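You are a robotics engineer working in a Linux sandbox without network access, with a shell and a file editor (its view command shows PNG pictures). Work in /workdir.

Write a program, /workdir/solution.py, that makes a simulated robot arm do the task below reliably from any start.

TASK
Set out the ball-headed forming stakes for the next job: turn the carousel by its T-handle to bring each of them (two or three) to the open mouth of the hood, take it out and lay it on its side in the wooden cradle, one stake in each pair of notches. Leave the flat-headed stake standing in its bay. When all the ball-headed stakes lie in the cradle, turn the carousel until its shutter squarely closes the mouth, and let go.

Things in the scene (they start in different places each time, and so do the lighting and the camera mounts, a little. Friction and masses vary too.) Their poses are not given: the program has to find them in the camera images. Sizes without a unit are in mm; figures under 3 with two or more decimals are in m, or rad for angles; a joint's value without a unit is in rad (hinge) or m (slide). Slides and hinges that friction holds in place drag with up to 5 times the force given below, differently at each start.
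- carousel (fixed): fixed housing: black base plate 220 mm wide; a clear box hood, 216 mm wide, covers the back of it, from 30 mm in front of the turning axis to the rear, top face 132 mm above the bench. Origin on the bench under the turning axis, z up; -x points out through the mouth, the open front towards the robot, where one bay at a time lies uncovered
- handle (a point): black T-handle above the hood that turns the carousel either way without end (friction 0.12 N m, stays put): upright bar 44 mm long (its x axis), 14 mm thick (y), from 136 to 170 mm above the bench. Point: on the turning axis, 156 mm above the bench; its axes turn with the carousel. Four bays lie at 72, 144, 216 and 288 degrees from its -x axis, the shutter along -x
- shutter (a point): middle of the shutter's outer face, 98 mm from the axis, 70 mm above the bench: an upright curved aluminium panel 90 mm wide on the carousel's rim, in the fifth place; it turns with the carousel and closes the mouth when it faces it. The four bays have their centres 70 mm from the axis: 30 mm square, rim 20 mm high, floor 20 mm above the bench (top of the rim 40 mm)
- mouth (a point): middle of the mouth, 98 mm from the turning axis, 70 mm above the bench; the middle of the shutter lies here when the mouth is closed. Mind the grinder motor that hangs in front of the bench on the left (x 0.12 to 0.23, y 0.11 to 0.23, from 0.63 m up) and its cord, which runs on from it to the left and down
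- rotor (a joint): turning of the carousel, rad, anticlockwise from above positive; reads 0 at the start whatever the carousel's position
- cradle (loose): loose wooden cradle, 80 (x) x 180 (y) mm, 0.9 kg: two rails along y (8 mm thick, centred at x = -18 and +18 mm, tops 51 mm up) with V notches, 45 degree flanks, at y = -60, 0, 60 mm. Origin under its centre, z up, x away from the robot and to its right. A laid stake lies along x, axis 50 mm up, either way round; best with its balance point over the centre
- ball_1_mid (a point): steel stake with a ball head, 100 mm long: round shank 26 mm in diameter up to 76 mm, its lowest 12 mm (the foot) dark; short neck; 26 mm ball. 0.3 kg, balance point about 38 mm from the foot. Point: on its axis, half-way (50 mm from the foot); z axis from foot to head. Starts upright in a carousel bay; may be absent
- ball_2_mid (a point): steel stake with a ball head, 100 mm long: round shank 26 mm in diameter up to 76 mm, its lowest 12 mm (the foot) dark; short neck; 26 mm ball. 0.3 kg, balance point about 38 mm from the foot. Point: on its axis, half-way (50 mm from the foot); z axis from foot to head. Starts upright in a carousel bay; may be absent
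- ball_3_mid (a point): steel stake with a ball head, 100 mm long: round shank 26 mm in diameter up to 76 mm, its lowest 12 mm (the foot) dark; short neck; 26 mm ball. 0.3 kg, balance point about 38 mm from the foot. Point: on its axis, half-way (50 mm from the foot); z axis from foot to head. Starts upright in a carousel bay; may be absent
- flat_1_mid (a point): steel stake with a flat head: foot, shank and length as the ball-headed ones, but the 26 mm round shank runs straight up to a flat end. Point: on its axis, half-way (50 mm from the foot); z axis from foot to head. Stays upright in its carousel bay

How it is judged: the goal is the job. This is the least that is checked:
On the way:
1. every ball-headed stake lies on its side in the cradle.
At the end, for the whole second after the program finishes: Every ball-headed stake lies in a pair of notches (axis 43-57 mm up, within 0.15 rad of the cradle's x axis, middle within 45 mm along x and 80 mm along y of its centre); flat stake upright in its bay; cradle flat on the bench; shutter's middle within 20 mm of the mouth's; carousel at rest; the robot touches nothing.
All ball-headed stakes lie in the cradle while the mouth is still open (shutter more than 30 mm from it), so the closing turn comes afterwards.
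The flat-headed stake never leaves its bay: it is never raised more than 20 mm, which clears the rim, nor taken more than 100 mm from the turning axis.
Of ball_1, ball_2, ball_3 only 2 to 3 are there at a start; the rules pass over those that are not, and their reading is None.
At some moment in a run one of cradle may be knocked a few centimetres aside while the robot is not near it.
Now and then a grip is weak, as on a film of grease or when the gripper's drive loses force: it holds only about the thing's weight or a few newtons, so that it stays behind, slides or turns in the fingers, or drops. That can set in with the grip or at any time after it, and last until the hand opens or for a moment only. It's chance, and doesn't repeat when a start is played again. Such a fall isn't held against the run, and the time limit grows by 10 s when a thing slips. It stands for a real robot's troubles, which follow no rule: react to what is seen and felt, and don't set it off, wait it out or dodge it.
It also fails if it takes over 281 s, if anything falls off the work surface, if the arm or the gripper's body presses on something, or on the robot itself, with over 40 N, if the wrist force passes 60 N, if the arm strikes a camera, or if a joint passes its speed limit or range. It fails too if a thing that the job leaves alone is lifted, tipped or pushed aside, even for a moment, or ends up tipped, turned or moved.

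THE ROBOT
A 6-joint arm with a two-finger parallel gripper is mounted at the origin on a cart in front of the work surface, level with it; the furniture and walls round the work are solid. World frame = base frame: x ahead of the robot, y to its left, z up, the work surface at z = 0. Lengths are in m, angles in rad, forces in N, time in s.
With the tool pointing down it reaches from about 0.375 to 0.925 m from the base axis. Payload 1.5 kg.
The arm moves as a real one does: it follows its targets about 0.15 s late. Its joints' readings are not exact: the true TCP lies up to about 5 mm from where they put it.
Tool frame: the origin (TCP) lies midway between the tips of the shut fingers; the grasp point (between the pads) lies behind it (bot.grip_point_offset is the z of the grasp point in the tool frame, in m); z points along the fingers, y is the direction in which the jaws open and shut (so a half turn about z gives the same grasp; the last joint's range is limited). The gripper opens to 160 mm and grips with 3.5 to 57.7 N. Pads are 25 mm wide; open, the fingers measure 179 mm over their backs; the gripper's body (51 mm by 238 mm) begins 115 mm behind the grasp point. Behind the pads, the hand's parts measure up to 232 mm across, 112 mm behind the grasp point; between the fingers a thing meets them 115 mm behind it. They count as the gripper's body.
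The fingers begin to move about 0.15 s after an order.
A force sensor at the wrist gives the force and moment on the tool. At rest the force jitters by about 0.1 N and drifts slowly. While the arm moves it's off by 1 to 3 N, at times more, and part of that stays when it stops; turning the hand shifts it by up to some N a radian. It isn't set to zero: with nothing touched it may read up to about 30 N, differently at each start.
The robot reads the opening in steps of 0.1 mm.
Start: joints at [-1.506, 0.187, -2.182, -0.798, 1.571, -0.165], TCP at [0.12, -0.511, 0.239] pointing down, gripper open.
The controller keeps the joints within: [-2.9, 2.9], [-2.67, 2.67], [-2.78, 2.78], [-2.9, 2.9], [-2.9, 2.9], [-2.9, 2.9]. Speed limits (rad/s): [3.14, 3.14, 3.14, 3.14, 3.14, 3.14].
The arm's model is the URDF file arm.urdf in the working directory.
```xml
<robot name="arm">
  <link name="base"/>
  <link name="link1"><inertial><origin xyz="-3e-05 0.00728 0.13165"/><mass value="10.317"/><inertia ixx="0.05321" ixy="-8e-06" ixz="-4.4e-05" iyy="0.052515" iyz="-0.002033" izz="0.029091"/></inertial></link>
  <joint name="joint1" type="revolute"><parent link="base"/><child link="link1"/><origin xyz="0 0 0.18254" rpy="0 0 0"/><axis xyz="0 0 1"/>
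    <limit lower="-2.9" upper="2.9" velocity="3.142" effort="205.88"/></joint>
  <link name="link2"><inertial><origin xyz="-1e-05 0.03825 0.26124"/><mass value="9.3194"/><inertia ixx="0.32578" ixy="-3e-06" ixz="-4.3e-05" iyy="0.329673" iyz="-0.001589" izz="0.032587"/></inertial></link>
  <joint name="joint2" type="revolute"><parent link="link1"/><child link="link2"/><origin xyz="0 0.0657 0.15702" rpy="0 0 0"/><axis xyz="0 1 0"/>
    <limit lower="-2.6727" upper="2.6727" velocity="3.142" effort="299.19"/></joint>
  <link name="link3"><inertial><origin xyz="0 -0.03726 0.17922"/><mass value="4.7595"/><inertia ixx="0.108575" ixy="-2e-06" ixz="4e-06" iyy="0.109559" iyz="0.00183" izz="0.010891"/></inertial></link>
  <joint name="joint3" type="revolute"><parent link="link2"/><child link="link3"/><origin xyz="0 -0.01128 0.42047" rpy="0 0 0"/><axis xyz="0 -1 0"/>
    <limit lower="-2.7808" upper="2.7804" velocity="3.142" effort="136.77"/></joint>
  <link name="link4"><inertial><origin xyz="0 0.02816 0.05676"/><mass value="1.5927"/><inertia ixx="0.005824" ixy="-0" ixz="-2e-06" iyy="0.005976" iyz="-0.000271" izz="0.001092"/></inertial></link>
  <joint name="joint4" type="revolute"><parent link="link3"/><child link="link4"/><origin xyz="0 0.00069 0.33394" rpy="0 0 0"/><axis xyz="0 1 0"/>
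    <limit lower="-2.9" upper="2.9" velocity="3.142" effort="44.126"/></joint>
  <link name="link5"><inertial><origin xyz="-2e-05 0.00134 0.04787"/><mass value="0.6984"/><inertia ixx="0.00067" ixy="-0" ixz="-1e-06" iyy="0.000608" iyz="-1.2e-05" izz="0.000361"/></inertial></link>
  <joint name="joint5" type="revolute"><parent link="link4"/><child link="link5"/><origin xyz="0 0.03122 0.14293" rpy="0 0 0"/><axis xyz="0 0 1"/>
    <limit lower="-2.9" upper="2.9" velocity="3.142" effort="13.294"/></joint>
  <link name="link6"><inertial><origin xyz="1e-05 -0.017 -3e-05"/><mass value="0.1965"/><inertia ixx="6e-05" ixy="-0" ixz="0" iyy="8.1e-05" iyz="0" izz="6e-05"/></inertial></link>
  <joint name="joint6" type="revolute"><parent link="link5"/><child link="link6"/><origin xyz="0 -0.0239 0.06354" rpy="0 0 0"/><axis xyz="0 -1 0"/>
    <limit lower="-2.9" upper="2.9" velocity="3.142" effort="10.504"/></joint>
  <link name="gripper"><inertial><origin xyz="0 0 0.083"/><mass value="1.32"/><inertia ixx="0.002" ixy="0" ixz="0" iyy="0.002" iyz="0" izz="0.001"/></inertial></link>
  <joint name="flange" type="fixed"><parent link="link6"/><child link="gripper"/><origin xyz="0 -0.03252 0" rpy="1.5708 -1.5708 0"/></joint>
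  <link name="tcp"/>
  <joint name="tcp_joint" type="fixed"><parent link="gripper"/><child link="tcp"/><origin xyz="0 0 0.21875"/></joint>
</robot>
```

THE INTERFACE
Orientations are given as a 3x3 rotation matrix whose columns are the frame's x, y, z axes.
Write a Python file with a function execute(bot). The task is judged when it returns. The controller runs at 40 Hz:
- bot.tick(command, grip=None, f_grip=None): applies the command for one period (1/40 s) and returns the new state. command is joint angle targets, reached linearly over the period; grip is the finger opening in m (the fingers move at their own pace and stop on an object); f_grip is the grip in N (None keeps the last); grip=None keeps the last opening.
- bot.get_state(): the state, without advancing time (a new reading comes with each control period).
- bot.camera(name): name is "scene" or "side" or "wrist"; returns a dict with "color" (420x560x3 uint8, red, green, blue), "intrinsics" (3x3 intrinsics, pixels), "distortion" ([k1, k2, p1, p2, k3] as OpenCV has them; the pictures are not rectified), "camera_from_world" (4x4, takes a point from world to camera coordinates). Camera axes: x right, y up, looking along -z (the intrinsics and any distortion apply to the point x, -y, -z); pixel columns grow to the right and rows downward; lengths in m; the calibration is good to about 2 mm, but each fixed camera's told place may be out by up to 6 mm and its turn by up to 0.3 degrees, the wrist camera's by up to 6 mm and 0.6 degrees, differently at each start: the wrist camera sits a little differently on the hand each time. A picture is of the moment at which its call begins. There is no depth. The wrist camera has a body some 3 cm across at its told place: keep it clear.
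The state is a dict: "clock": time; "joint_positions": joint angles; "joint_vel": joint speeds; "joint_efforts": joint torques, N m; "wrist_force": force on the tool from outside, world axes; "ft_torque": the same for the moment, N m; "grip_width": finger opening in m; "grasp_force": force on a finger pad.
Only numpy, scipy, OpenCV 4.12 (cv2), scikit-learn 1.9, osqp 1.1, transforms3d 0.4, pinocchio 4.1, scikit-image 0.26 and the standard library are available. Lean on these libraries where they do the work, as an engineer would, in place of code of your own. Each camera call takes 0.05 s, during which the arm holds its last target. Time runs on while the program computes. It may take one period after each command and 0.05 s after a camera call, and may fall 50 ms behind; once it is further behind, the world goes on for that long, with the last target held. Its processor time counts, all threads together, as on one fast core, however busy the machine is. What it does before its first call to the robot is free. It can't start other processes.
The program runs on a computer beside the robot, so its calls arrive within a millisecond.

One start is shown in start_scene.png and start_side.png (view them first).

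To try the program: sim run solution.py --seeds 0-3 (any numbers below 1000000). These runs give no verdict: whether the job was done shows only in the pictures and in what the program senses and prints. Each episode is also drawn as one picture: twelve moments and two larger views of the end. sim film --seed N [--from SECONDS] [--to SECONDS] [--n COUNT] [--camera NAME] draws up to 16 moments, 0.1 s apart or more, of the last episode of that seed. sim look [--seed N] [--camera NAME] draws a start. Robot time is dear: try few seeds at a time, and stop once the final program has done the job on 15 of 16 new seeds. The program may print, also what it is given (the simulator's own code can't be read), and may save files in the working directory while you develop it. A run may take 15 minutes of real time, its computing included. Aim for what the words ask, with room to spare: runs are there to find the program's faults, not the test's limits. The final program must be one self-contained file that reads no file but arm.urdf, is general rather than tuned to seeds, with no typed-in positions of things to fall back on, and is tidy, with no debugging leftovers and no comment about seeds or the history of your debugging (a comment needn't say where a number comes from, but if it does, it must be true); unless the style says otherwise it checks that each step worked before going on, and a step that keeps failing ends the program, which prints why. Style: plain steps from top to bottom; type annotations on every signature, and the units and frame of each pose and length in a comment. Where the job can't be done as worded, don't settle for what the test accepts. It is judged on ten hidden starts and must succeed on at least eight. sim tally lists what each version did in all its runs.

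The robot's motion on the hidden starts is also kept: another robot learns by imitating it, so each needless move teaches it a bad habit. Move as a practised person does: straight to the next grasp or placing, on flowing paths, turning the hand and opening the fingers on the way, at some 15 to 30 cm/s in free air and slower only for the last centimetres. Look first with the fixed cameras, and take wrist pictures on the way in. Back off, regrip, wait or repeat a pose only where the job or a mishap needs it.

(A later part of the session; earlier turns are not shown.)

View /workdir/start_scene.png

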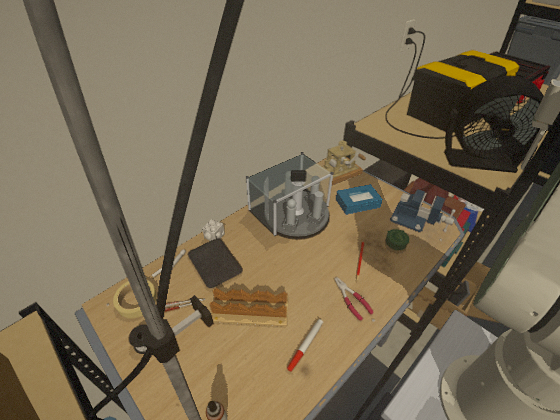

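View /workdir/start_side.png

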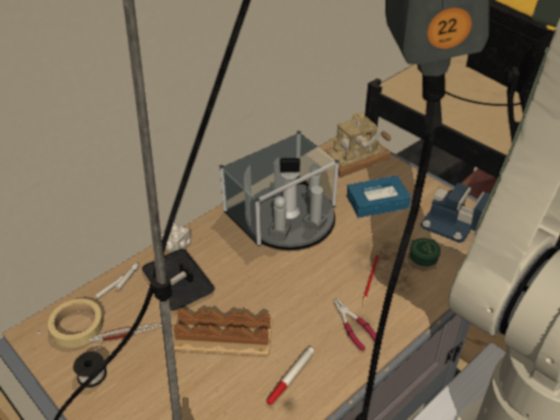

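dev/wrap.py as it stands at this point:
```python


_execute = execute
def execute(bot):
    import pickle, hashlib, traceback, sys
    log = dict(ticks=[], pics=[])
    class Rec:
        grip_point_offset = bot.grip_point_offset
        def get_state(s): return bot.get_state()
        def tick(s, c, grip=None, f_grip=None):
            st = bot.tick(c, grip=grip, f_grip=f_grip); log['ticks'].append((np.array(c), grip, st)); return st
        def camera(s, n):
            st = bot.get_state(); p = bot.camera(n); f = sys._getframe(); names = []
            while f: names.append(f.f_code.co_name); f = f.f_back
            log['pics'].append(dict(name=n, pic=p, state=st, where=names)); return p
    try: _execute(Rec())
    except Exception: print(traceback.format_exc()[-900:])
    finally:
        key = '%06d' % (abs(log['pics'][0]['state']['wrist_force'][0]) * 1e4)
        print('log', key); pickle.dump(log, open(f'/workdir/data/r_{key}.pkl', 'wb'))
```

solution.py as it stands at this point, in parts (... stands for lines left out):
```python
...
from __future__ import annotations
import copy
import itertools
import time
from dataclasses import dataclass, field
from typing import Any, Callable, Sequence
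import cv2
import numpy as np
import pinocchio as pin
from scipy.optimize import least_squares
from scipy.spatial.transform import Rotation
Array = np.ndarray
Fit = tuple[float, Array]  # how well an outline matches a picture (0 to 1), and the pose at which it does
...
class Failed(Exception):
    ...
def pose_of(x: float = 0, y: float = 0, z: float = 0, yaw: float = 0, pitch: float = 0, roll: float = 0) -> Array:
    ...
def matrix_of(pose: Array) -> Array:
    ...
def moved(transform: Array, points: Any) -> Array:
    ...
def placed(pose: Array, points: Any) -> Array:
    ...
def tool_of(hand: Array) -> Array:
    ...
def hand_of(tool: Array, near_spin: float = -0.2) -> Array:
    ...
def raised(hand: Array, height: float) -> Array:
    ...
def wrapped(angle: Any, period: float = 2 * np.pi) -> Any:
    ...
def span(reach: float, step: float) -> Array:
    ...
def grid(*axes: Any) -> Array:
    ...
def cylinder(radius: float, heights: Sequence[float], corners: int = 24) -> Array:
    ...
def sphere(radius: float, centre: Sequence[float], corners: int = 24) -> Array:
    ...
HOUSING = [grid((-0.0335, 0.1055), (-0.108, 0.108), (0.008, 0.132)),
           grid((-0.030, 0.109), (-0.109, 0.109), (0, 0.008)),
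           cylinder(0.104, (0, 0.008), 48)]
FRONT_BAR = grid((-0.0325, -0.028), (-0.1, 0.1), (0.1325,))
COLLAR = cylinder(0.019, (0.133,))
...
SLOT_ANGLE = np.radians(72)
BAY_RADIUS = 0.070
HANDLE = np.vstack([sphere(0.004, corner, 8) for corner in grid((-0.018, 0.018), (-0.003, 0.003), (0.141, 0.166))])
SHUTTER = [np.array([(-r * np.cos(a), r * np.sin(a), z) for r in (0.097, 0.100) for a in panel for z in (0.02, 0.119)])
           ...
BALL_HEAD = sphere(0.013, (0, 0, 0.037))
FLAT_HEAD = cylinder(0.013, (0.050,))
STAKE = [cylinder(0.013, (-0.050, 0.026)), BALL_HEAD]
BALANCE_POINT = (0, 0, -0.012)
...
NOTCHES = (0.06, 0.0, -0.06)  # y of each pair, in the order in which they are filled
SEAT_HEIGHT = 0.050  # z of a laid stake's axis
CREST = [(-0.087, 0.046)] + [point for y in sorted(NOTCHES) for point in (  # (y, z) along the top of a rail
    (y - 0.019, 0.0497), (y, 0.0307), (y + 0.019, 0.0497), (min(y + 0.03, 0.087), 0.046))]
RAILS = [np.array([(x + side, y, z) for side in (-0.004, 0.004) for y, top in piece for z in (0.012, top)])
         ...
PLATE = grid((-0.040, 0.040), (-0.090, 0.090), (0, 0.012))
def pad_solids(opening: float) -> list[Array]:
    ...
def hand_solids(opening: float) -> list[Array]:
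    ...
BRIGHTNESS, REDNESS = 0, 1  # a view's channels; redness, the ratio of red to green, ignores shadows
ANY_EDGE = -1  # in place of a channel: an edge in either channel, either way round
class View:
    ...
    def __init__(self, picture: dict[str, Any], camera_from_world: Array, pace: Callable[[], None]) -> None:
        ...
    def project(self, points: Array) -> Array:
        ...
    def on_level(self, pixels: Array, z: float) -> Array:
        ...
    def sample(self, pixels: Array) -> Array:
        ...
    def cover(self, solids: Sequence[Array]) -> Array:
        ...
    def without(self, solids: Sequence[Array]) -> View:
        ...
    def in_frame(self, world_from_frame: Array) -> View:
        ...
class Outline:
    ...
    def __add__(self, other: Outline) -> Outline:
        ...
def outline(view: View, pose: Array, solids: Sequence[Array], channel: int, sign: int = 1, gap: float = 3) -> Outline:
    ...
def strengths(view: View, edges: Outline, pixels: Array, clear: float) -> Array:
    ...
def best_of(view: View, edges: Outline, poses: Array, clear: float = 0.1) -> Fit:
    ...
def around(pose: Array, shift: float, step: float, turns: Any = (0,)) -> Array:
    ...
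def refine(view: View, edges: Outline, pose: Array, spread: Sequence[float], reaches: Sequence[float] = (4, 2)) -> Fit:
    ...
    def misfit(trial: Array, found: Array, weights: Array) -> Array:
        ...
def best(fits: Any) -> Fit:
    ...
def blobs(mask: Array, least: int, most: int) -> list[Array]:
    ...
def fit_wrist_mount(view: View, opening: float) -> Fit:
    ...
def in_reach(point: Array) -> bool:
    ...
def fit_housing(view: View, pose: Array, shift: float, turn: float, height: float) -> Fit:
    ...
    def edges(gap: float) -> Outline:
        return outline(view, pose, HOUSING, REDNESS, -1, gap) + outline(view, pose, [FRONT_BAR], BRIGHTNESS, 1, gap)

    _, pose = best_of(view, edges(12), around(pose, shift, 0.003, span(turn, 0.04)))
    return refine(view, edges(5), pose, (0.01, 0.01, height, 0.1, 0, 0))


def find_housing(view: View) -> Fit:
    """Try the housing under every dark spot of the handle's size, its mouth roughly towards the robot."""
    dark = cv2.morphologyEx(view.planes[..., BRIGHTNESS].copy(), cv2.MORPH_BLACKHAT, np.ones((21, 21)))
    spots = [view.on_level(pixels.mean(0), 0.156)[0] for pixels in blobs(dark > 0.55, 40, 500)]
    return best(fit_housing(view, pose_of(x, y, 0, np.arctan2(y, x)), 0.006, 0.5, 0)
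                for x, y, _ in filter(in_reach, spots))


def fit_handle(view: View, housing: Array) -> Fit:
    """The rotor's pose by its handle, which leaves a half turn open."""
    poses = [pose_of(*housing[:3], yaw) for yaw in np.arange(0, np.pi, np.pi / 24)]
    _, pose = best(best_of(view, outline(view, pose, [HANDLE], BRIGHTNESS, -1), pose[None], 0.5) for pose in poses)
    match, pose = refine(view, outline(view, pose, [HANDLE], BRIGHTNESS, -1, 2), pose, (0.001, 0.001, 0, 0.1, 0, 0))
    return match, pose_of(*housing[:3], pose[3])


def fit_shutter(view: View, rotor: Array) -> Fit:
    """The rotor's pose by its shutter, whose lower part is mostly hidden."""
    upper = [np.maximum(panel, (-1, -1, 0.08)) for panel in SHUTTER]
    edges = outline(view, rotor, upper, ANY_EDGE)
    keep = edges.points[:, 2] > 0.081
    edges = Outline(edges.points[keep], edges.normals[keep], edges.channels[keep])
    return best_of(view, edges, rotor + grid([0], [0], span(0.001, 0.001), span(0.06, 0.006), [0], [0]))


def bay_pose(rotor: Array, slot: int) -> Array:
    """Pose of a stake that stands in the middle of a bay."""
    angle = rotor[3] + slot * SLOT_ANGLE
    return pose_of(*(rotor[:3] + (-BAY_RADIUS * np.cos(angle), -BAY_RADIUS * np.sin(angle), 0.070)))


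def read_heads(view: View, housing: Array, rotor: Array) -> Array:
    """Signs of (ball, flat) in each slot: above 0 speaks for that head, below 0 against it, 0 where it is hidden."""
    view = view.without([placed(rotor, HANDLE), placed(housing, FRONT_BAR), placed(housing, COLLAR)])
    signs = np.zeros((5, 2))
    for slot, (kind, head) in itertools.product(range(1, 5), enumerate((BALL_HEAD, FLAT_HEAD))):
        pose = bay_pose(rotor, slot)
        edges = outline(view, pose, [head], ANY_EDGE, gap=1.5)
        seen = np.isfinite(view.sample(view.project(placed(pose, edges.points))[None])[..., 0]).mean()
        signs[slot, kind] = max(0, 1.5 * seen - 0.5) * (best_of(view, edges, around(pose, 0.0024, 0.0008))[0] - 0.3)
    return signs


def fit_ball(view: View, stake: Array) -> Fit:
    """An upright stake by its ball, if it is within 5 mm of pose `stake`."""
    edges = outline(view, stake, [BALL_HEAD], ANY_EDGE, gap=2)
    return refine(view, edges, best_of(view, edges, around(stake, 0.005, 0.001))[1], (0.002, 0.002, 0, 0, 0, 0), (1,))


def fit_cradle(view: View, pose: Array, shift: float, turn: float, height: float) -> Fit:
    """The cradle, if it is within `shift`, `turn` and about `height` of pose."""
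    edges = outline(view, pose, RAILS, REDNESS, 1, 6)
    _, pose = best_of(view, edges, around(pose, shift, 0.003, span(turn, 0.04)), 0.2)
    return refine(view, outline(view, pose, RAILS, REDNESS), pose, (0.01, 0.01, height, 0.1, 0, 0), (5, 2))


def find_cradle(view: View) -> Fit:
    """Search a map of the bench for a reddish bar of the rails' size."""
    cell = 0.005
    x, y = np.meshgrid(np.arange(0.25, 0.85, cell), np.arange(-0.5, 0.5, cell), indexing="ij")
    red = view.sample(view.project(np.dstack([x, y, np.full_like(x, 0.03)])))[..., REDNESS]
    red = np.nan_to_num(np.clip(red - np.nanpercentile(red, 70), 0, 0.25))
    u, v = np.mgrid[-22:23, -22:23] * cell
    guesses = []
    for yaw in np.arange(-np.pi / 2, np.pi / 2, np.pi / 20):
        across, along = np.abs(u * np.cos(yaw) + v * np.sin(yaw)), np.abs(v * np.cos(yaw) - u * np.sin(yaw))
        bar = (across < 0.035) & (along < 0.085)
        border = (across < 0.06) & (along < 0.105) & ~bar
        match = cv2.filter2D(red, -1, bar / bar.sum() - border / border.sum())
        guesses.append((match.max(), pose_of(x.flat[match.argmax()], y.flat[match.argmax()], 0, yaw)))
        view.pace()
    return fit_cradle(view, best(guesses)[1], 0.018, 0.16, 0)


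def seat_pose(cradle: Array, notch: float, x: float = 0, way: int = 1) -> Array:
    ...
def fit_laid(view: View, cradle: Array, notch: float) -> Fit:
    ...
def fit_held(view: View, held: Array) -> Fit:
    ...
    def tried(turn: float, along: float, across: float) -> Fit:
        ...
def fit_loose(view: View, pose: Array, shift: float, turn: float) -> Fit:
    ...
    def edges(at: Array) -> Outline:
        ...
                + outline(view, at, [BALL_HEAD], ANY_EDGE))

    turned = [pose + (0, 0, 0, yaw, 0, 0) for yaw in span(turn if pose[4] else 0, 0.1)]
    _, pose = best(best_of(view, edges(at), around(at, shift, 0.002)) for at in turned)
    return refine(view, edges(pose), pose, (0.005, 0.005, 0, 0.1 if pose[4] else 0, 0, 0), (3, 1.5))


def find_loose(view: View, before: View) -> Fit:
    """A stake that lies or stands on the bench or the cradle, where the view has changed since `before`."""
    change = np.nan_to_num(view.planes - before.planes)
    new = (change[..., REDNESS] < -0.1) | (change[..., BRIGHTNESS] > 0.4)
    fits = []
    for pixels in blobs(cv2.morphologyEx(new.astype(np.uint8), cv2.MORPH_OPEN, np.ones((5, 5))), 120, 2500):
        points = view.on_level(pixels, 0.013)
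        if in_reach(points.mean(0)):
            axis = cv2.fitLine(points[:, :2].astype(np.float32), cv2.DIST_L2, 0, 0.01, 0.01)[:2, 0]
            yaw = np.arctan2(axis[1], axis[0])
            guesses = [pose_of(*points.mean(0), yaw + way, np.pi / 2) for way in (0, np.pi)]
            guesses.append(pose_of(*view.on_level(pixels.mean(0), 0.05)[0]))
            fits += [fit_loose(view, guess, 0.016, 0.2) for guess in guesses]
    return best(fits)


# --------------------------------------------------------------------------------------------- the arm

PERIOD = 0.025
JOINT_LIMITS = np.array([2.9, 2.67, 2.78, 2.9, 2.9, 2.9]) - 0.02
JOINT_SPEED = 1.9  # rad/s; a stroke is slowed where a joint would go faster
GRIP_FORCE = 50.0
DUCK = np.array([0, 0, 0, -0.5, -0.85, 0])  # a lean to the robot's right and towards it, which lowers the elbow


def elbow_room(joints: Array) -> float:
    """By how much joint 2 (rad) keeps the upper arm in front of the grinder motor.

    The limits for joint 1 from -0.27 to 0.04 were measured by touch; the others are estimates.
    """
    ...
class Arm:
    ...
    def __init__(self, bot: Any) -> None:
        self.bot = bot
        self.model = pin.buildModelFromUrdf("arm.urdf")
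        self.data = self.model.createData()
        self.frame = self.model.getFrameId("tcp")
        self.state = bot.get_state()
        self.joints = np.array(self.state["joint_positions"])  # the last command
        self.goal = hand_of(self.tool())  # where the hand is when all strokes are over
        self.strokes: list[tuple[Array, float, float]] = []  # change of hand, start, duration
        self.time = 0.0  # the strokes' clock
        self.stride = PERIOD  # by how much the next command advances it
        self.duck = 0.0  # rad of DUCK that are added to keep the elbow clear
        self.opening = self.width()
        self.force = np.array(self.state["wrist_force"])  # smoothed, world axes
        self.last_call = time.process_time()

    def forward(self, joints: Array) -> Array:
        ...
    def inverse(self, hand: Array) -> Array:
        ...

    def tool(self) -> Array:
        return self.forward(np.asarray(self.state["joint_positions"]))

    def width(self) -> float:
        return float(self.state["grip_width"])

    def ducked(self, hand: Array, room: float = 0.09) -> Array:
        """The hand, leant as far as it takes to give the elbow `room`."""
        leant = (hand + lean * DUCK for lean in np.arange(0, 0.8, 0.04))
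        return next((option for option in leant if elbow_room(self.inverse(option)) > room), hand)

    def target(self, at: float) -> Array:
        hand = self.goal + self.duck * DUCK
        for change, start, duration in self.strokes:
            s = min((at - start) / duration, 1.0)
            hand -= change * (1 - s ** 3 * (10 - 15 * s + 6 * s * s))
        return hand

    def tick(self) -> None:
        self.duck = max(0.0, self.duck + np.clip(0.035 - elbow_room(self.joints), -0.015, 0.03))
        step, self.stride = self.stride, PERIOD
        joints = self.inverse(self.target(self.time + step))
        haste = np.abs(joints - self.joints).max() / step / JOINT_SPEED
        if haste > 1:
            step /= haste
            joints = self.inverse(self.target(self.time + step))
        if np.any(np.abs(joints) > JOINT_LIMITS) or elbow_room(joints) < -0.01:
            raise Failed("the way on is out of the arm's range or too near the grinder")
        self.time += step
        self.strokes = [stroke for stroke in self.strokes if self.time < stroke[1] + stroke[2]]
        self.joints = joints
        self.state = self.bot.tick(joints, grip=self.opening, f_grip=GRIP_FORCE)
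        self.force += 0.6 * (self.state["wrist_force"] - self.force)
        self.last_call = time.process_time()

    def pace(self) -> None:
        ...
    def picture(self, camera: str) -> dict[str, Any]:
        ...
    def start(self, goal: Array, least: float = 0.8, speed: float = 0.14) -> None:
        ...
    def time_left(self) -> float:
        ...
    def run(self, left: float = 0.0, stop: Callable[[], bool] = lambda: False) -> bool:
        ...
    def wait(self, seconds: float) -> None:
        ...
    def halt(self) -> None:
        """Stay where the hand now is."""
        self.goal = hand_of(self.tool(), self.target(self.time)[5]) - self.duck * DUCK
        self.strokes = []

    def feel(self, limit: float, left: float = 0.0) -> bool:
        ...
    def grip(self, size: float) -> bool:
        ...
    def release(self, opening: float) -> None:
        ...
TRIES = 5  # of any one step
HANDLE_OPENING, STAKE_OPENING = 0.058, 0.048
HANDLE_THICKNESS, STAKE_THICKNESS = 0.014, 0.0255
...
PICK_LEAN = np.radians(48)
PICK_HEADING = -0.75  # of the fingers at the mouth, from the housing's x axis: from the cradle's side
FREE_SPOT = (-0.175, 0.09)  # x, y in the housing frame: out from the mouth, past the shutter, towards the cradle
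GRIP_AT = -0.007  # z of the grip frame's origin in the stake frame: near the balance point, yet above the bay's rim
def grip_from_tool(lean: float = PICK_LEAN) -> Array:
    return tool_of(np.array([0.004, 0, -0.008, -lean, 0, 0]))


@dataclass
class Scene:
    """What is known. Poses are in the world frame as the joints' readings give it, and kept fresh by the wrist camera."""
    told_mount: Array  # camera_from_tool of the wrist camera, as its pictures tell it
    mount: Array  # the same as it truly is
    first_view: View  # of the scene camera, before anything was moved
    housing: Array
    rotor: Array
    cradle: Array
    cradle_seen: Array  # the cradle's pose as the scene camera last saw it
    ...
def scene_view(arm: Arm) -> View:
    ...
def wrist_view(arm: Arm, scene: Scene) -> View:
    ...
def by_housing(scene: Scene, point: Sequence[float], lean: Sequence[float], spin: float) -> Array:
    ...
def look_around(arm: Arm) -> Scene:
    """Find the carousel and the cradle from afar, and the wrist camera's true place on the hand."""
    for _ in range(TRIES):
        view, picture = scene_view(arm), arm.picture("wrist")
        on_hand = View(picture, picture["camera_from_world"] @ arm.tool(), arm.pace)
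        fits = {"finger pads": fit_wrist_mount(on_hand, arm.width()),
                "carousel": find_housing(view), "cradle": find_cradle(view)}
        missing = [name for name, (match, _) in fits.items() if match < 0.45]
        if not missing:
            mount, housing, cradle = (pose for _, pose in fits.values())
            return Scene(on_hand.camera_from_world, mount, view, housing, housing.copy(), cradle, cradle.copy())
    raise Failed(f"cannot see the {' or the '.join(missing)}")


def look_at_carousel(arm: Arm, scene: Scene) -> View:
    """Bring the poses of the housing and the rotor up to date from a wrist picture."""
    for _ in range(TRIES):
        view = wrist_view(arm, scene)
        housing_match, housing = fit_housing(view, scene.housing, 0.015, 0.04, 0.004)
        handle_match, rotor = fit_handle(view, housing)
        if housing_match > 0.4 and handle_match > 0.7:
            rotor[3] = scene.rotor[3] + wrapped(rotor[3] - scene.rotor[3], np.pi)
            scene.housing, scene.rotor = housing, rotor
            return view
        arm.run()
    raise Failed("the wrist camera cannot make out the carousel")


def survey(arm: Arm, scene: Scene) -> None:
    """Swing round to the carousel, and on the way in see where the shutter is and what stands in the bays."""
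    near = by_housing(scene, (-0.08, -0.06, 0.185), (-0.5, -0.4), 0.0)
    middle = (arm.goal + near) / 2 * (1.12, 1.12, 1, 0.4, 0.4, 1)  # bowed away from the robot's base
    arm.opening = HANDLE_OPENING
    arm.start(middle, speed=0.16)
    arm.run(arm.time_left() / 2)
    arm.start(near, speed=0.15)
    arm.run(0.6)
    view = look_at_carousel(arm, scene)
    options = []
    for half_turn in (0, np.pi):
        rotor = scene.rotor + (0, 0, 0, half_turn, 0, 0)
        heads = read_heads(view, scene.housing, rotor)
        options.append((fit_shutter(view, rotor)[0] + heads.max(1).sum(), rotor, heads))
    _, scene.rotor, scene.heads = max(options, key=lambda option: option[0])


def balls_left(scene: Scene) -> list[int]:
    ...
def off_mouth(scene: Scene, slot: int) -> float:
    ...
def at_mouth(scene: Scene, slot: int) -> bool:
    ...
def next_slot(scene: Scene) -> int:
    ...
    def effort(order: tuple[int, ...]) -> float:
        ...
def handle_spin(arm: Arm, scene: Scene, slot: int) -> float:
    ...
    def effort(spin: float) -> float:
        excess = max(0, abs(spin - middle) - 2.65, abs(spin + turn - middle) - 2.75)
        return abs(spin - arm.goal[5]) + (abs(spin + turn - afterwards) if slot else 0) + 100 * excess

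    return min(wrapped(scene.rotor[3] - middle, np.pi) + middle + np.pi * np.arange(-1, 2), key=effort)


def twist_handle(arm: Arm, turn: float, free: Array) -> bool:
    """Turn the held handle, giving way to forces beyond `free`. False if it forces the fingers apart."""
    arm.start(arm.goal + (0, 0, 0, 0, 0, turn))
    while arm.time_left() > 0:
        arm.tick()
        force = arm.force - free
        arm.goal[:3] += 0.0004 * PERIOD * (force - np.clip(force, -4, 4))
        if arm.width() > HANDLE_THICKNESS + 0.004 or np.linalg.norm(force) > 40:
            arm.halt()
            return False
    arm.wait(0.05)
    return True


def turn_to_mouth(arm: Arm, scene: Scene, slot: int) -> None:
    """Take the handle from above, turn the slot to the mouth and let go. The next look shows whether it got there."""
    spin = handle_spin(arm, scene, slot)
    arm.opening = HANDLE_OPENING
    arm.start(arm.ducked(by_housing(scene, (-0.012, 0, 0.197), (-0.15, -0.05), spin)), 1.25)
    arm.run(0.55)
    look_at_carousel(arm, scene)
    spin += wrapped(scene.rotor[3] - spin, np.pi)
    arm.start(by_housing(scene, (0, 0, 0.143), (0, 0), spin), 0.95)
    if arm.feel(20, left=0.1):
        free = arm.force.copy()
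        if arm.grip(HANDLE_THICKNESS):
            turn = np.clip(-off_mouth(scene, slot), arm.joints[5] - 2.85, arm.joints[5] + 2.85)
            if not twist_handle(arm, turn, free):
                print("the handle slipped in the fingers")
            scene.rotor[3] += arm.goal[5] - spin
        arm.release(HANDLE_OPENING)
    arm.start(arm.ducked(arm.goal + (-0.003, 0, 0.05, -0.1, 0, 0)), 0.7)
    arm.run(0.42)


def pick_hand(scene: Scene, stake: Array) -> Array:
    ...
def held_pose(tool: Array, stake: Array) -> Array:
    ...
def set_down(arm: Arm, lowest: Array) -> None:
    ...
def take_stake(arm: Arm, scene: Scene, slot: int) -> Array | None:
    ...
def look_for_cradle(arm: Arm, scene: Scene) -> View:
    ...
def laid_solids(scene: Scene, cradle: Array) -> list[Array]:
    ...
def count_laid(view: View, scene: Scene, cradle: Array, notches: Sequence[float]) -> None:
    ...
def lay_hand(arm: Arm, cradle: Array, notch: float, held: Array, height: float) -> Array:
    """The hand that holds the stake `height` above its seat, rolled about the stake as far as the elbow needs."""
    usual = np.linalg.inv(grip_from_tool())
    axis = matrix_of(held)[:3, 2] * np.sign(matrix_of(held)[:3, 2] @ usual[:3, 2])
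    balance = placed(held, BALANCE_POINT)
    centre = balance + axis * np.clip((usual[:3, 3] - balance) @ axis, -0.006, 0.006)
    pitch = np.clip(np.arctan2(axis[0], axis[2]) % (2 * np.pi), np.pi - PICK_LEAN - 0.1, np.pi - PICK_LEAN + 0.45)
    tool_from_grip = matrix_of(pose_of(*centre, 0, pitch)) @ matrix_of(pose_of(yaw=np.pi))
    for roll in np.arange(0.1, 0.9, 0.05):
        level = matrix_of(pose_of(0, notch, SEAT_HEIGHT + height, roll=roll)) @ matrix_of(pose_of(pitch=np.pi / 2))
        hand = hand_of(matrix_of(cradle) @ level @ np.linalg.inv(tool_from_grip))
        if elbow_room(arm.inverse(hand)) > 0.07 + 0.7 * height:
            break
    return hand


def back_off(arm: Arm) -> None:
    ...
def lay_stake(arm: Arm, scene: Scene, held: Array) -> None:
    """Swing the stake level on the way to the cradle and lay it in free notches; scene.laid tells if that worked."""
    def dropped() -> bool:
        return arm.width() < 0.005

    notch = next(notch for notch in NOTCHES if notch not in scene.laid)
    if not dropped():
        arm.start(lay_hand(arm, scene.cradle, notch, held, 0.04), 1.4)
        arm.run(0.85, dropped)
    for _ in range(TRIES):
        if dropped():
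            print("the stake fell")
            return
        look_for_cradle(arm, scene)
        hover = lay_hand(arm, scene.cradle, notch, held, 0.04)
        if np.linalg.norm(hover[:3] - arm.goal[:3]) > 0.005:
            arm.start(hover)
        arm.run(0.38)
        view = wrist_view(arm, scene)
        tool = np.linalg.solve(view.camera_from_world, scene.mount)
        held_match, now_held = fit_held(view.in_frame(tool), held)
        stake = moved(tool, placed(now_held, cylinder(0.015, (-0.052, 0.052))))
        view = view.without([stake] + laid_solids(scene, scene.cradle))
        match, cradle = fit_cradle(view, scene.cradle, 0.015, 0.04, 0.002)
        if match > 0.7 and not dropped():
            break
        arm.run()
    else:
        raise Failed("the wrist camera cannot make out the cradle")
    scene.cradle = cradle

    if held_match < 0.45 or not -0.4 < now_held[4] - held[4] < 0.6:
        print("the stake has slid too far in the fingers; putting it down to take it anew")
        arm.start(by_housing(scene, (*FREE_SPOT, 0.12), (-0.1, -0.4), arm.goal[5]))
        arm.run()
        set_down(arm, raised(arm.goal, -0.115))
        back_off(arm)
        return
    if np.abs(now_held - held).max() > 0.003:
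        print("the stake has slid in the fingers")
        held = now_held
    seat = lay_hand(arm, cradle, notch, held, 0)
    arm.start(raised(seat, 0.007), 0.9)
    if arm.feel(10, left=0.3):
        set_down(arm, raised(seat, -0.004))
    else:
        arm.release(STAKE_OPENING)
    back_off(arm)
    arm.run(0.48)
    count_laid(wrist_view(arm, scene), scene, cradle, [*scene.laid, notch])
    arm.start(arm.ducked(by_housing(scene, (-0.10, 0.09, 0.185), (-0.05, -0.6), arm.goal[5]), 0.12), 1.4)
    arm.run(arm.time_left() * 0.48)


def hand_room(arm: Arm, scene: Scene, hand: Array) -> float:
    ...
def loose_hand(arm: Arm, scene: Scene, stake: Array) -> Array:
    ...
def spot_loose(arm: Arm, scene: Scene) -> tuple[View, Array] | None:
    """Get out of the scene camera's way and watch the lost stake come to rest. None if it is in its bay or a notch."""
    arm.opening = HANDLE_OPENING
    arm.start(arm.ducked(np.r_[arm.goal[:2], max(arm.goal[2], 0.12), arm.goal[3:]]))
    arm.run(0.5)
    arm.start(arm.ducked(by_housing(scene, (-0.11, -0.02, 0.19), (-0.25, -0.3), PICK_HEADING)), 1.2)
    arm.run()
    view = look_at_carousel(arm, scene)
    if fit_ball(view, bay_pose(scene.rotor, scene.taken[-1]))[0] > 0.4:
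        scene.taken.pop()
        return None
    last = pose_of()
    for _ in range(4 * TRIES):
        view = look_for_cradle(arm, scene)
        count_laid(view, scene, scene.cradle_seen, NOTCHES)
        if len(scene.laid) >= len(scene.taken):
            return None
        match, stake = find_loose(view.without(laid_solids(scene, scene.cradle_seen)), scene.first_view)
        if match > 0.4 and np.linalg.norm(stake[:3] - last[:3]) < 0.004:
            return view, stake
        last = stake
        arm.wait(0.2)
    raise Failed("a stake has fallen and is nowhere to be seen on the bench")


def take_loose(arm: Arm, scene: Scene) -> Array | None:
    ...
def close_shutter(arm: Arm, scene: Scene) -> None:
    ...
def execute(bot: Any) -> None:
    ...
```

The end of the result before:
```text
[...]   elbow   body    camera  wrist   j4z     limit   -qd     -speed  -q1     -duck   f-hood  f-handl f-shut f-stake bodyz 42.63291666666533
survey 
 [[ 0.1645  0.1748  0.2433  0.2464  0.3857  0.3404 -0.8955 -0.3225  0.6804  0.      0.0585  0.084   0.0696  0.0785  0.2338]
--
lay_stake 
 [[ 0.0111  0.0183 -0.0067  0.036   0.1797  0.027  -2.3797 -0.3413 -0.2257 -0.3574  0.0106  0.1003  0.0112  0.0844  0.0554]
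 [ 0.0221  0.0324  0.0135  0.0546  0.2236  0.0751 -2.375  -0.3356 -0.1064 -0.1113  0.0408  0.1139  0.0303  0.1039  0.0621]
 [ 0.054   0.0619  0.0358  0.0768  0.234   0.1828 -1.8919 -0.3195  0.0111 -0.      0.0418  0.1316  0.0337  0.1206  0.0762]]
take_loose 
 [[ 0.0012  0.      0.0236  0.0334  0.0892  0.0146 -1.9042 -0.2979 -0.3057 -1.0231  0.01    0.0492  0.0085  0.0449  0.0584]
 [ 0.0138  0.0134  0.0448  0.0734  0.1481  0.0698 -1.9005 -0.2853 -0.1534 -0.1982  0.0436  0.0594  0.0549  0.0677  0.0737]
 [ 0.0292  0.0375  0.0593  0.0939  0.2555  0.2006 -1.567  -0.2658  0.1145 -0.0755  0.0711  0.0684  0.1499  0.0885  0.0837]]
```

```bash
cd /workdir; python - <<'E'
s=open('solution.py').read()
def rep(a,b):
    global s
    assert a in s,a
    s=s.replace(a,b)
rep("DUCK = np.array([0, 0, 0, -0.5, -0.85, 0])  # a lean to the robot's right and towards it, which lowers the elbow\n",
"DUCKS = [np.array([0, 0, 0, -np.cos(a), -np.sin(a), 0]) for a in (0.3, 0.9, 1.5, 2.1)]  # leans away from the grinder\n")
rep("        self.duck = 0.0  # rad of DUCK that are added to keep the elbow clear\n","        self.duck = np.zeros(6)  # lean that is added to the path where the elbow needs it\n")
a=s.index("    def ducked(");b=s.index("    def target(")
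s=s[:a]+'''    def duck_way(self, hand: Array) -> Array:
        """The way to lean the hand that gives the elbow the most room."""
        return max(DUCKS, key=lambda way: elbow_room(self.inverse(hand + 0.04 * way)))

    def ducked(self, hand: Array, room: float = 0.09) -> Array:
        """The hand, leant as far as it takes to give the elbow `room`."""
        for _ in range(20):
            if elbow_room(self.inverse(hand)) > room:
                break
            hand = hand + 0.04 * self.duck_way(hand)
        return hand

'''+s[b:]
rep("hand = self.goal + self.duck * DUCK","hand = self.goal + self.duck")
rep("        self.duck = max(0.0, self.duck + np.clip(0.035 - elbow_room(self.joints), -0.015, 0.03))\n",
'''        spare = elbow_room(self.joints) - 0.035
        if spare < 0:
            self.duck += min(-spare, 0.025) * self.duck_way(self.target(self.time))
        else:
            self.duck *= 1 - min(spare, 0.015) / max(np.linalg.norm(self.duck), 0.015)
''')
rep("- self.duck * DUCK","- self.duck")
rep("0.07 + 0.7 * height","0.07 + 0.4 * height")
open('solution.py','w').write(s)
E
sed -i 's/,arm.duck))/,np.linalg.norm(arm.duck)))/' dev/dry.py
python dev/dry.py 30 & python dev/dry.py 60 loose > /tmp/l.txt; wait; grep -A3 -E "^[0-9]|^lay_s|^take_loose" /tmp/l.txt
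```

```text
  elbow   body    camera  wrist   j4z     limit   -qd     -speed  -q1     -duck   f-hood  f-handl f-shut f-stake bodyz 36.46499999999902
survey 
 [[ 0.1646  0.175   0.2434  0.2466  0.386   0.3585 -0.8807 -0.3217  0.6873  0.      0.0587  0.0856  0.0696  0.0796  0.2338]
 [ 0.1669  0.176   0.2439  0.2474  0.3883  0.3841 -0.8398 -0.3191  0.6946 -0.      0.0595  0.0871  0.0739  0.0806  0.2342]
 [ 0.1755  0.1792  0.2457  0.2502  0.3937  0.4331 -0.792  -0.316   0.7282 -0.      0.0627  0.0922  0.1506  0.0842  0.2348]]
turn_to_mouth 
 [[ 0.0387  0.0577  0.039   0.0852  0.3713  0.08   -2.3034 -0.2945  0.2633  0.      0.01    0.0096  0.0469  0.0276  0.1338]
 [ 0.0457  0.0616  0.0451  0.0893  0.3728  0.3465 -1.9923 -0.2872  0.2655 -0.      0.01    0.0099  0.0515  0.0276  0.1464]
 [ 0.0608  0.0711  0.0552  0.1     0.3801  0.4416 -1.8579 -0.2675  0.2987 -0.      0.01    0.0145  0.056   0.0277  0.1582]]
take_stake 
 [[ 0.0533  0.0298  0.1096  0.1081  0.1011  0.14   -2.2149 -0.2387 -0.0557  0.      0.01    0.0142  0.0107  0.0085  0.1187]
 [ 0.0613  0.0307  0.11    0.1089  0.1028  0.2177 -2.0019 -0.2381 -0.0406 -0.      0.0111  0.0148  0.0107  0.0085  0.1187]
 [ 0.0708  0.0307  0.11    0.1089  0.1152  0.3158 -1.8464 -0.2373  0.014  -0.      0.0111  0.0153  0.0132  0.0085  0.1187]]
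lay_stake 
 [[ 0.0228  0.0441  0.0031  0.0399  0.223   0.0822 -2.3798 -0.343  -0.0483 -0.0658  0.0407  0.0937  0.0303  0.0911  0.0617]
 [ 0.0317  0.0597  0.0086  0.0518  0.2252  0.1238 -2.3752 -0.3395 -0.0189 -0.0087  0.0416  0.1074  0.0309  0.1016  0.0686]
 [ 0.0518  0.0657  0.019   0.0619  0.2357  0.1895 -1.8887 -0.3263  0.0236 -0.      0.0418  0.1201  0.0337  0.1144  0.0825]]
execute 
 [[ 0.068   0.1149  0.1811  0.18    0.3971  0.6288 -1.1566 -0.131   0.3086  0.      0.0254  0.0211  0.0844  0.0418  0.2685]
 [ 0.0783  0.115   0.1817  0.18    0.4017  0.6563 -1.0416 -0.131   0.3166 -0.      0.0258  0.0212  0.0846  0.0422  0.2704]
 [ 0.092   0.1156  0.1824  0.1807  0.4206  0.7649 -0.7045 -0.131   0.3352 -0.      0.0269  0.0214  0.085   0.0502  0.2741]]
14 take_loose [-0.4682  0.391  -2.19   -0.8415  2.0446 -0.1016] [0.5145 0.1485 0.013  0.3992] stopped: the way on is out of the arm's range or too near the grinder
22 take_loose [-0.4957  0.3586 -2.2477 -0.9304  1.982  -0.0592] [0.5111 0.093  0.013  0.3149] stopped: the way on is out of the arm's range or too near the grinder
45 take_loose [-0.433   0.4216 -2.2218 -1.0138  2.0144 -0.0125] [0.568  0.1397 0.013  3.3222] stopped: the way on is out of the arm's range or too near the grinder
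  elbow   body    camera  wrist   j4z     limit   -qd     -speed  -q1     -duck   f-hood  f-handl f-shut f-stake bodyz 44.90083333333187
survey 
 [[ 0.1645  0.1748  0.2433  0.2464  0.3857  0.3404 -0.8955 -0.3225  0.6804  0.      0.0585  0.084   0.0696  0.0785  0.2338]
--
lay_stake 
 [[ 0.0172  0.     -0.0067  0.036   0.1748  0.0271 -2.4381 -0.3413 -0.3016 -0.2674  0.0095  0.0937  0.0116  0.0839  0.0611]
 [ 0.0239  0.0439  0.0087  0.0524  0.2203  0.0778 -2.3762 -0.3356 -0.1241 -0.1654  0.0402  0.1059  0.0303  0.1005  0.0622]
 [ 0.0431  0.0613  0.0187  0.0598  0.2329  0.1847 -1.9674 -0.3214  0.0038 -0.      0.0418  0.1205  0.0337  0.1168  0.0825]]
take_loose 
 [[-0.0003  0.0037  0.0195  0.0334  0.0843  0.0133 -2.0845 -0.2979 -0.3057 -1.0039  0.0095  0.0517  0.0116  0.053   0.0651]
 [ 0.0104  0.0134  0.0329  0.0662  0.1402  0.0726 -1.9489 -0.2828 -0.1607 -0.4953  0.0442  0.0593  0.0537  0.0677  0.0824]
 [ 0.0277  0.0406  0.0536  0.0841  0.2545  0.2054 -1.7259 -0.2658  0.1182 -0.0889  0.0702  0.0686  0.1501  0.0883  0.0837]]
```

```bash
cd /workdir; sed -i 's/for a in (0.3, 0.9, 1.5, 2.1)/for a in (0.3, 0.9, 1.5)/; s/by_housing(scene, (-0.11, -0.02, 0.19), (-0.25, -0.3), PICK_HEADING)), 1.2)/by_housing(scene, (-0.125, 0, 0.16), (-0.25, -0.4), PICK_HEADING), 0.14), 1.2)/' solution.py
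python dev/dry.py 30 & python dev/dry.py 60 loose > /tmp/l.txt; wait; grep -A3 -E "^[0-9]|^lay_s|^take_loose" /tmp/l.txt
```

```text
  elbow   body    camera  wrist   j4z     limit   -qd     -speed  -q1     -duck   f-hood  f-handl f-shut f-stake bodyz 36.46499999999902
survey 
 [[ 0.1646  0.175   0.2434  0.2466  0.386   0.3585 -0.8807 -0.3217  0.6873  0.      0.0587  0.0856  0.0696  0.0796  0.2338]
 [ 0.1669  0.176   0.2439  0.2474  0.3883  0.3841 -0.8398 -0.3191  0.6946 -0.      0.0595  0.0871  0.0739  0.0806  0.2342]
 [ 0.1755  0.1792  0.2457  0.2502  0.3937  0.4331 -0.792  -0.316   0.7282 -0.      0.0627  0.0922  0.1506  0.0842  0.2348]]
turn_to_mouth 
 [[ 0.0395  0.0562  0.0376  0.0828  0.3713  0.08   -2.3034 -0.2945  0.2633  0.      0.01    0.0096  0.0469  0.0276  0.133 ]
 [ 0.0554  0.058   0.0433  0.0912  0.3728  0.3465 -1.9957 -0.2872  0.2655 -0.      0.01    0.0099  0.0514  0.0276  0.1385]
 [ 0.0693  0.0693  0.054   0.0998  0.3801  0.4416 -1.8579 -0.2675  0.2987 -0.      0.01    0.0145  0.0559  0.0277  0.153 ]]
take_stake 
 [[ 0.0533  0.0298  0.1096  0.1081  0.1011  0.14   -2.2149 -0.2387 -0.0557  0.      0.01    0.0142  0.0107  0.0085  0.1187]
 [ 0.0613  0.0307  0.11    0.1089  0.1028  0.2177 -2.0019 -0.2381 -0.0406 -0.      0.0111  0.0148  0.0107  0.0085  0.1187]
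 [ 0.0708  0.0307  0.11    0.1089  0.1152  0.3158 -1.8464 -0.2373  0.014  -0.      0.0111  0.0153  0.0132  0.0085  0.1187]]
lay_stake 
 [[ 0.0228  0.0441  0.0031  0.0399  0.223   0.0822 -2.3798 -0.343  -0.0483 -0.0658  0.0407  0.0933  0.0303  0.0911  0.0617]
 [ 0.0317  0.0572  0.0093  0.0536  0.2252  0.1238 -2.3752 -0.3395 -0.0189 -0.0087  0.0416  0.1076  0.0309  0.1023  0.0686]
 [ 0.0523  0.0679  0.0228  0.0654  0.2357  0.1895 -1.8887 -0.3263  0.0236 -0.      0.0418  0.1212  0.0337  0.1143  0.0825]]
execute 
 [[ 0.068   0.1149  0.1811  0.18    0.3971  0.6288 -1.1566 -0.131   0.3086  0.      0.0254  0.0211  0.0844  0.0418  0.2685]
 [ 0.0783  0.115   0.1817  0.18    0.4017  0.6563 -1.0416 -0.131   0.3166 -0.      0.0258  0.0212  0.0846  0.0422  0.2704]
 [ 0.092   0.1156  0.1824  0.1807  0.4206  0.7649 -0.7045 -0.131   0.3352 -0.      0.0269  0.0214  0.085   0.0502  0.2741]]
0 take_loose [-0.364   0.4686 -2.2051 -0.9693  2.0541  0.0381] [0.587  0.1763 0.013  0.0172] stopped: the way on is out of the arm's range or too near the grinder
45 take_loose [-0.3997  0.4435 -2.2152 -0.9962  1.9551  0.0421] [0.568  0.1397 0.013  3.3222] stopped: the way on is out of the arm's range or too near the grinder
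  elbow   body    camera  wrist   j4z     limit   -qd     -speed  -q1     -duck   f-hood  f-handl f-shut f-stake bodyz 45.39291666666517
survey 
 [[ 0.1645  0.1748  0.2433  0.2464  0.3857  0.3404 -0.8955 -0.3225  0.6804  0.      0.0585  0.084   0.0696  0.0785  0.2338]
--
lay_stake 
 [[ 0.0164  0.0199 -0.0067  0.036   0.1748  0.0271 -2.38   -0.3413 -0.3016 -0.2674  0.0095  0.0931  0.0116  0.0825  0.0611]
 [ 0.0254  0.0332  0.0103  0.0543  0.2228  0.0778 -2.3751 -0.3356 -0.086  -0.1644  0.0402  0.1059  0.0303  0.0998  0.0657]
 [ 0.0487  0.0599  0.0222  0.0641  0.233   0.1845 -1.9299 -0.3214  0.0067 -0.      0.0418  0.1215  0.031   0.1147  0.0824]]
take_loose 
 [[ 0.0005  0.0037  0.0155  0.0334  0.0843  0.0148 -2.0666 -0.2979 -0.3057 -0.7548  0.0095  0.0615  0.0116  0.0506  0.0651]
 [ 0.0182  0.0156  0.0331  0.0674  0.145   0.0727 -1.9329 -0.284  -0.1549 -0.1727  0.044   0.0701  0.0518  0.0656  0.0789]
 [ 0.0327  0.0445  0.0512  0.0827  0.25    0.2011 -1.7273 -0.2658  0.1165 -0.0162  0.068   0.0756  0.1516  0.0836  0.0837]]
```

```bash
cd /workdir; python - <<'E'
s=open('solution.py').read()
def rep(a,b):
    global s
    assert a in s,a
    s=s.replace(a,b)
rep("(-0.10, 0.09, 0.185), (-0.05, -0.6)","(-0.11, 0.08, 0.185), (-0.25, -0.45)")
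rep('''        spare = elbow_room(self.joints) - 0.035
        if spare < 0:
''','''        step, self.stride = self.stride, PERIOD
        spare = elbow_room(self.joints) - 0.035
        if spare < 0:
            step *= max(0.2, 1 + spare / 0.04)
''')
rep("        step, self.stride = self.stride, PERIOD\n        joints =","        joints =")
rep("haste = np.abs(joints - self.joints).max() / step / JOINT_SPEED","haste = np.abs(joints - self.joints).max() / max(step, PERIOD) / JOINT_SPEED")
open('solution.py','w').write(s)
E
python dev/dry.py 30 | grep -A3 -E "^[0-9]|^lay_s|^turn" & python dev/dry.py 60 loose > /tmp/l.txt; wait; grep -A3 -E "^[0-9]|^take_loose" /tmp/l.txt
cat > dev/wrap.py <<'E'


_execute = execute
_log = dict(ticks=[], pics=[], notes=[])
def _spy(name, fmt):
    f = globals()[name]
    def g(*a, **k):
        r = f(*a, **k); t = _log['ticks'][-1][2]['clock'] if _log['ticks'] else 0
        _log['notes'].append(f'{t:.1f} {name} {fmt(a, r)}'); return r
    globals()[name] = g
_r = lambda x, n=3: np.round(np.asarray(x, float), n).tolist()
for _n in ('fit_handle', 'fit_shutter', 'fit_ball', 'fit_cradle', 'fit_held', 'fit_laid', 'find_loose', 'find_housing', 'fit_loose'):
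    _spy(_n, lambda a, r: f'{r[0]:.2f} {_r(r[1][:5], 4)}')
_spy('read_heads', lambda a, r: _r(r[1:], 2))
_spy('look_at_carousel', lambda a, r: f'{_r(a[1].housing[:4], 4)} off {off_mouth(a[1], 0):.3f}')
_spy('set_down', lambda a, r: f'above lowest {a[0].goal[2] - a[1][2]:.4f}')
_spy('next_slot', lambda a, r: f'{r} of {balls_left(a[0])}')
_spy('twist_handle', lambda a, r: f'{a[1]:.2f} {r}')
def execute(bot):
    import pickle, traceback, sys
    log = _log; memo = {}
    class Rec:
        def get_state(s): return bot.get_state()
        def tick(s, c, grip=None, f_grip=None):
            if 'FAULT' in globals(): grip, f_grip = FAULT(sys._getframe(1), grip, f_grip, memo)
            st = bot.tick(c, grip=grip, f_grip=f_grip); log['ticks'].append((np.array(c), grip, st)); return st
        def camera(s, n):
            st = bot.get_state(); p = bot.camera(n); f = sys._getframe(); names = []
            while f: names.append(f.f_code.co_name); f = f.f_back
            log['pics'].append(dict(name=n, pic=p, state=st, where=names)); return p
    f0 = bot.get_state()['wrist_force'][0]
    try: _execute(Rec())
    except Exception: print(traceback.format_exc()[-900:])
    finally:
        key = '%06d' % (abs(f0) * 1e4)
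        print('log', key); pickle.dump(log, open(f'/workdir/data/r_{key}.pkl', 'wb')); open(f'/workdir/data/n_{key}.txt', 'w').write('\n'.join(log['notes']) + '\n')
E
cat solution.py dev/wrap.py > dev/rec.py;  sim run dev/rec.py --seeds 5-8 --film
```

```text
turn_to_mouth 
 [[ 0.0324  0.0668  0.0858  0.126   0.3601  0.0792 -2.3034 -0.297   0.2633 -0.208   0.01    0.0145  0.0469  0.0276  0.1568]
 [ 0.0349  0.0796  0.0893  0.133   0.3644  0.2877 -2.0136 -0.2862  0.2655 -0.1337  0.01    0.0145  0.0527  0.0276  0.1577]
 [ 0.0368  0.0929  0.0973  0.1418  0.3793  0.3601 -1.8874 -0.2659  0.3007 -0.0786  0.01    0.0145  0.0633  0.0277  0.1653]]
--
lay_stake 
 [[ 0.0211  0.0441  0.0031  0.0399  0.223   0.0822 -2.3798 -0.343  -0.0483 -0.2076  0.0407  0.1205  0.0303  0.1033  0.0617]
 [ 0.0232  0.0613  0.0102  0.0551  0.2252  0.1238 -2.3752 -0.3395 -0.0189 -0.1342  0.0416  0.1287  0.0309  0.1159  0.0686]
 [ 0.0264  0.0737  0.0241  0.0666  0.2357  0.1895 -1.8887 -0.3262  0.0236 -0.0812  0.0418  0.1462  0.0337  0.1312  0.0825]]
take_loose 
 [[ 0.0165  0.      0.0155  0.0334  0.0843  0.0148 -2.0565 -0.2979 -0.3057 -1.0056  0.0095  0.0615  0.0116  0.0506  0.0651]
 [ 0.0225  0.0134  0.0331  0.0675  0.145   0.0727 -1.9288 -0.284  -0.1549 -0.1847  0.044   0.0701  0.0518  0.0656  0.079 ]
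 [ 0.0328  0.037   0.0512  0.0827  0.25    0.2011 -1.7171 -0.2658  0.1077 -0.0163  0.068   0.0756  0.1516  0.0836  0.0837]]
seed 5: ran (46.73 s, 0.55 s of it while the program computed)
  peaks (forces smoothed over 0.04 s; joint_speed as a share of its limit): {'wrist_N': 25.15, 'joint_speed': 0.68}
  printed:
    done: 3 stakes lie in the cradle and the shutter is closed
    log 028719
seed 6: ran (45.82 s, 0.59 s of it while the program computed)
  peaks (forces smoothed over 0.04 s; joint_speed as a share of its limit): {'wrist_N': 18.09, 'joint_speed': 0.56}
  printed:
    done: 3 stakes lie in the cradle and the shutter is closed
    log 065874
seed 7: ran (35.79 s, 0.62 s of it while the program computed)
  peaks (forces smoothed over 0.04 s; joint_speed as a share of its limit): {'wrist_N': 20.15, 'joint_speed': 0.56}
  printed:
    done: 2 stakes lie in the cradle and the shutter is closed
    log 035530
seed 8: ran (32.29 s, 0.29 s of it while the program computed)
  peaks (forces smoothed over 0.04 s; joint_speed as a share of its limit): {'wrist_N': 20.3, 'joint_speed': 0.61}
  printed:
    done: 2 stakes lie in the cradle and the shutter is closed
    log 002770
seed 5 drawn, picture: /workdir/pics/film_20_5.png
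seed 6 drawn, picture: /workdir/pics/film_20_6.png
seed 7 drawn, picture: /workdir/pics/film_20_7.png
seed 8 drawn, picture: /workdir/pics/film_20_8.png
4 run
```

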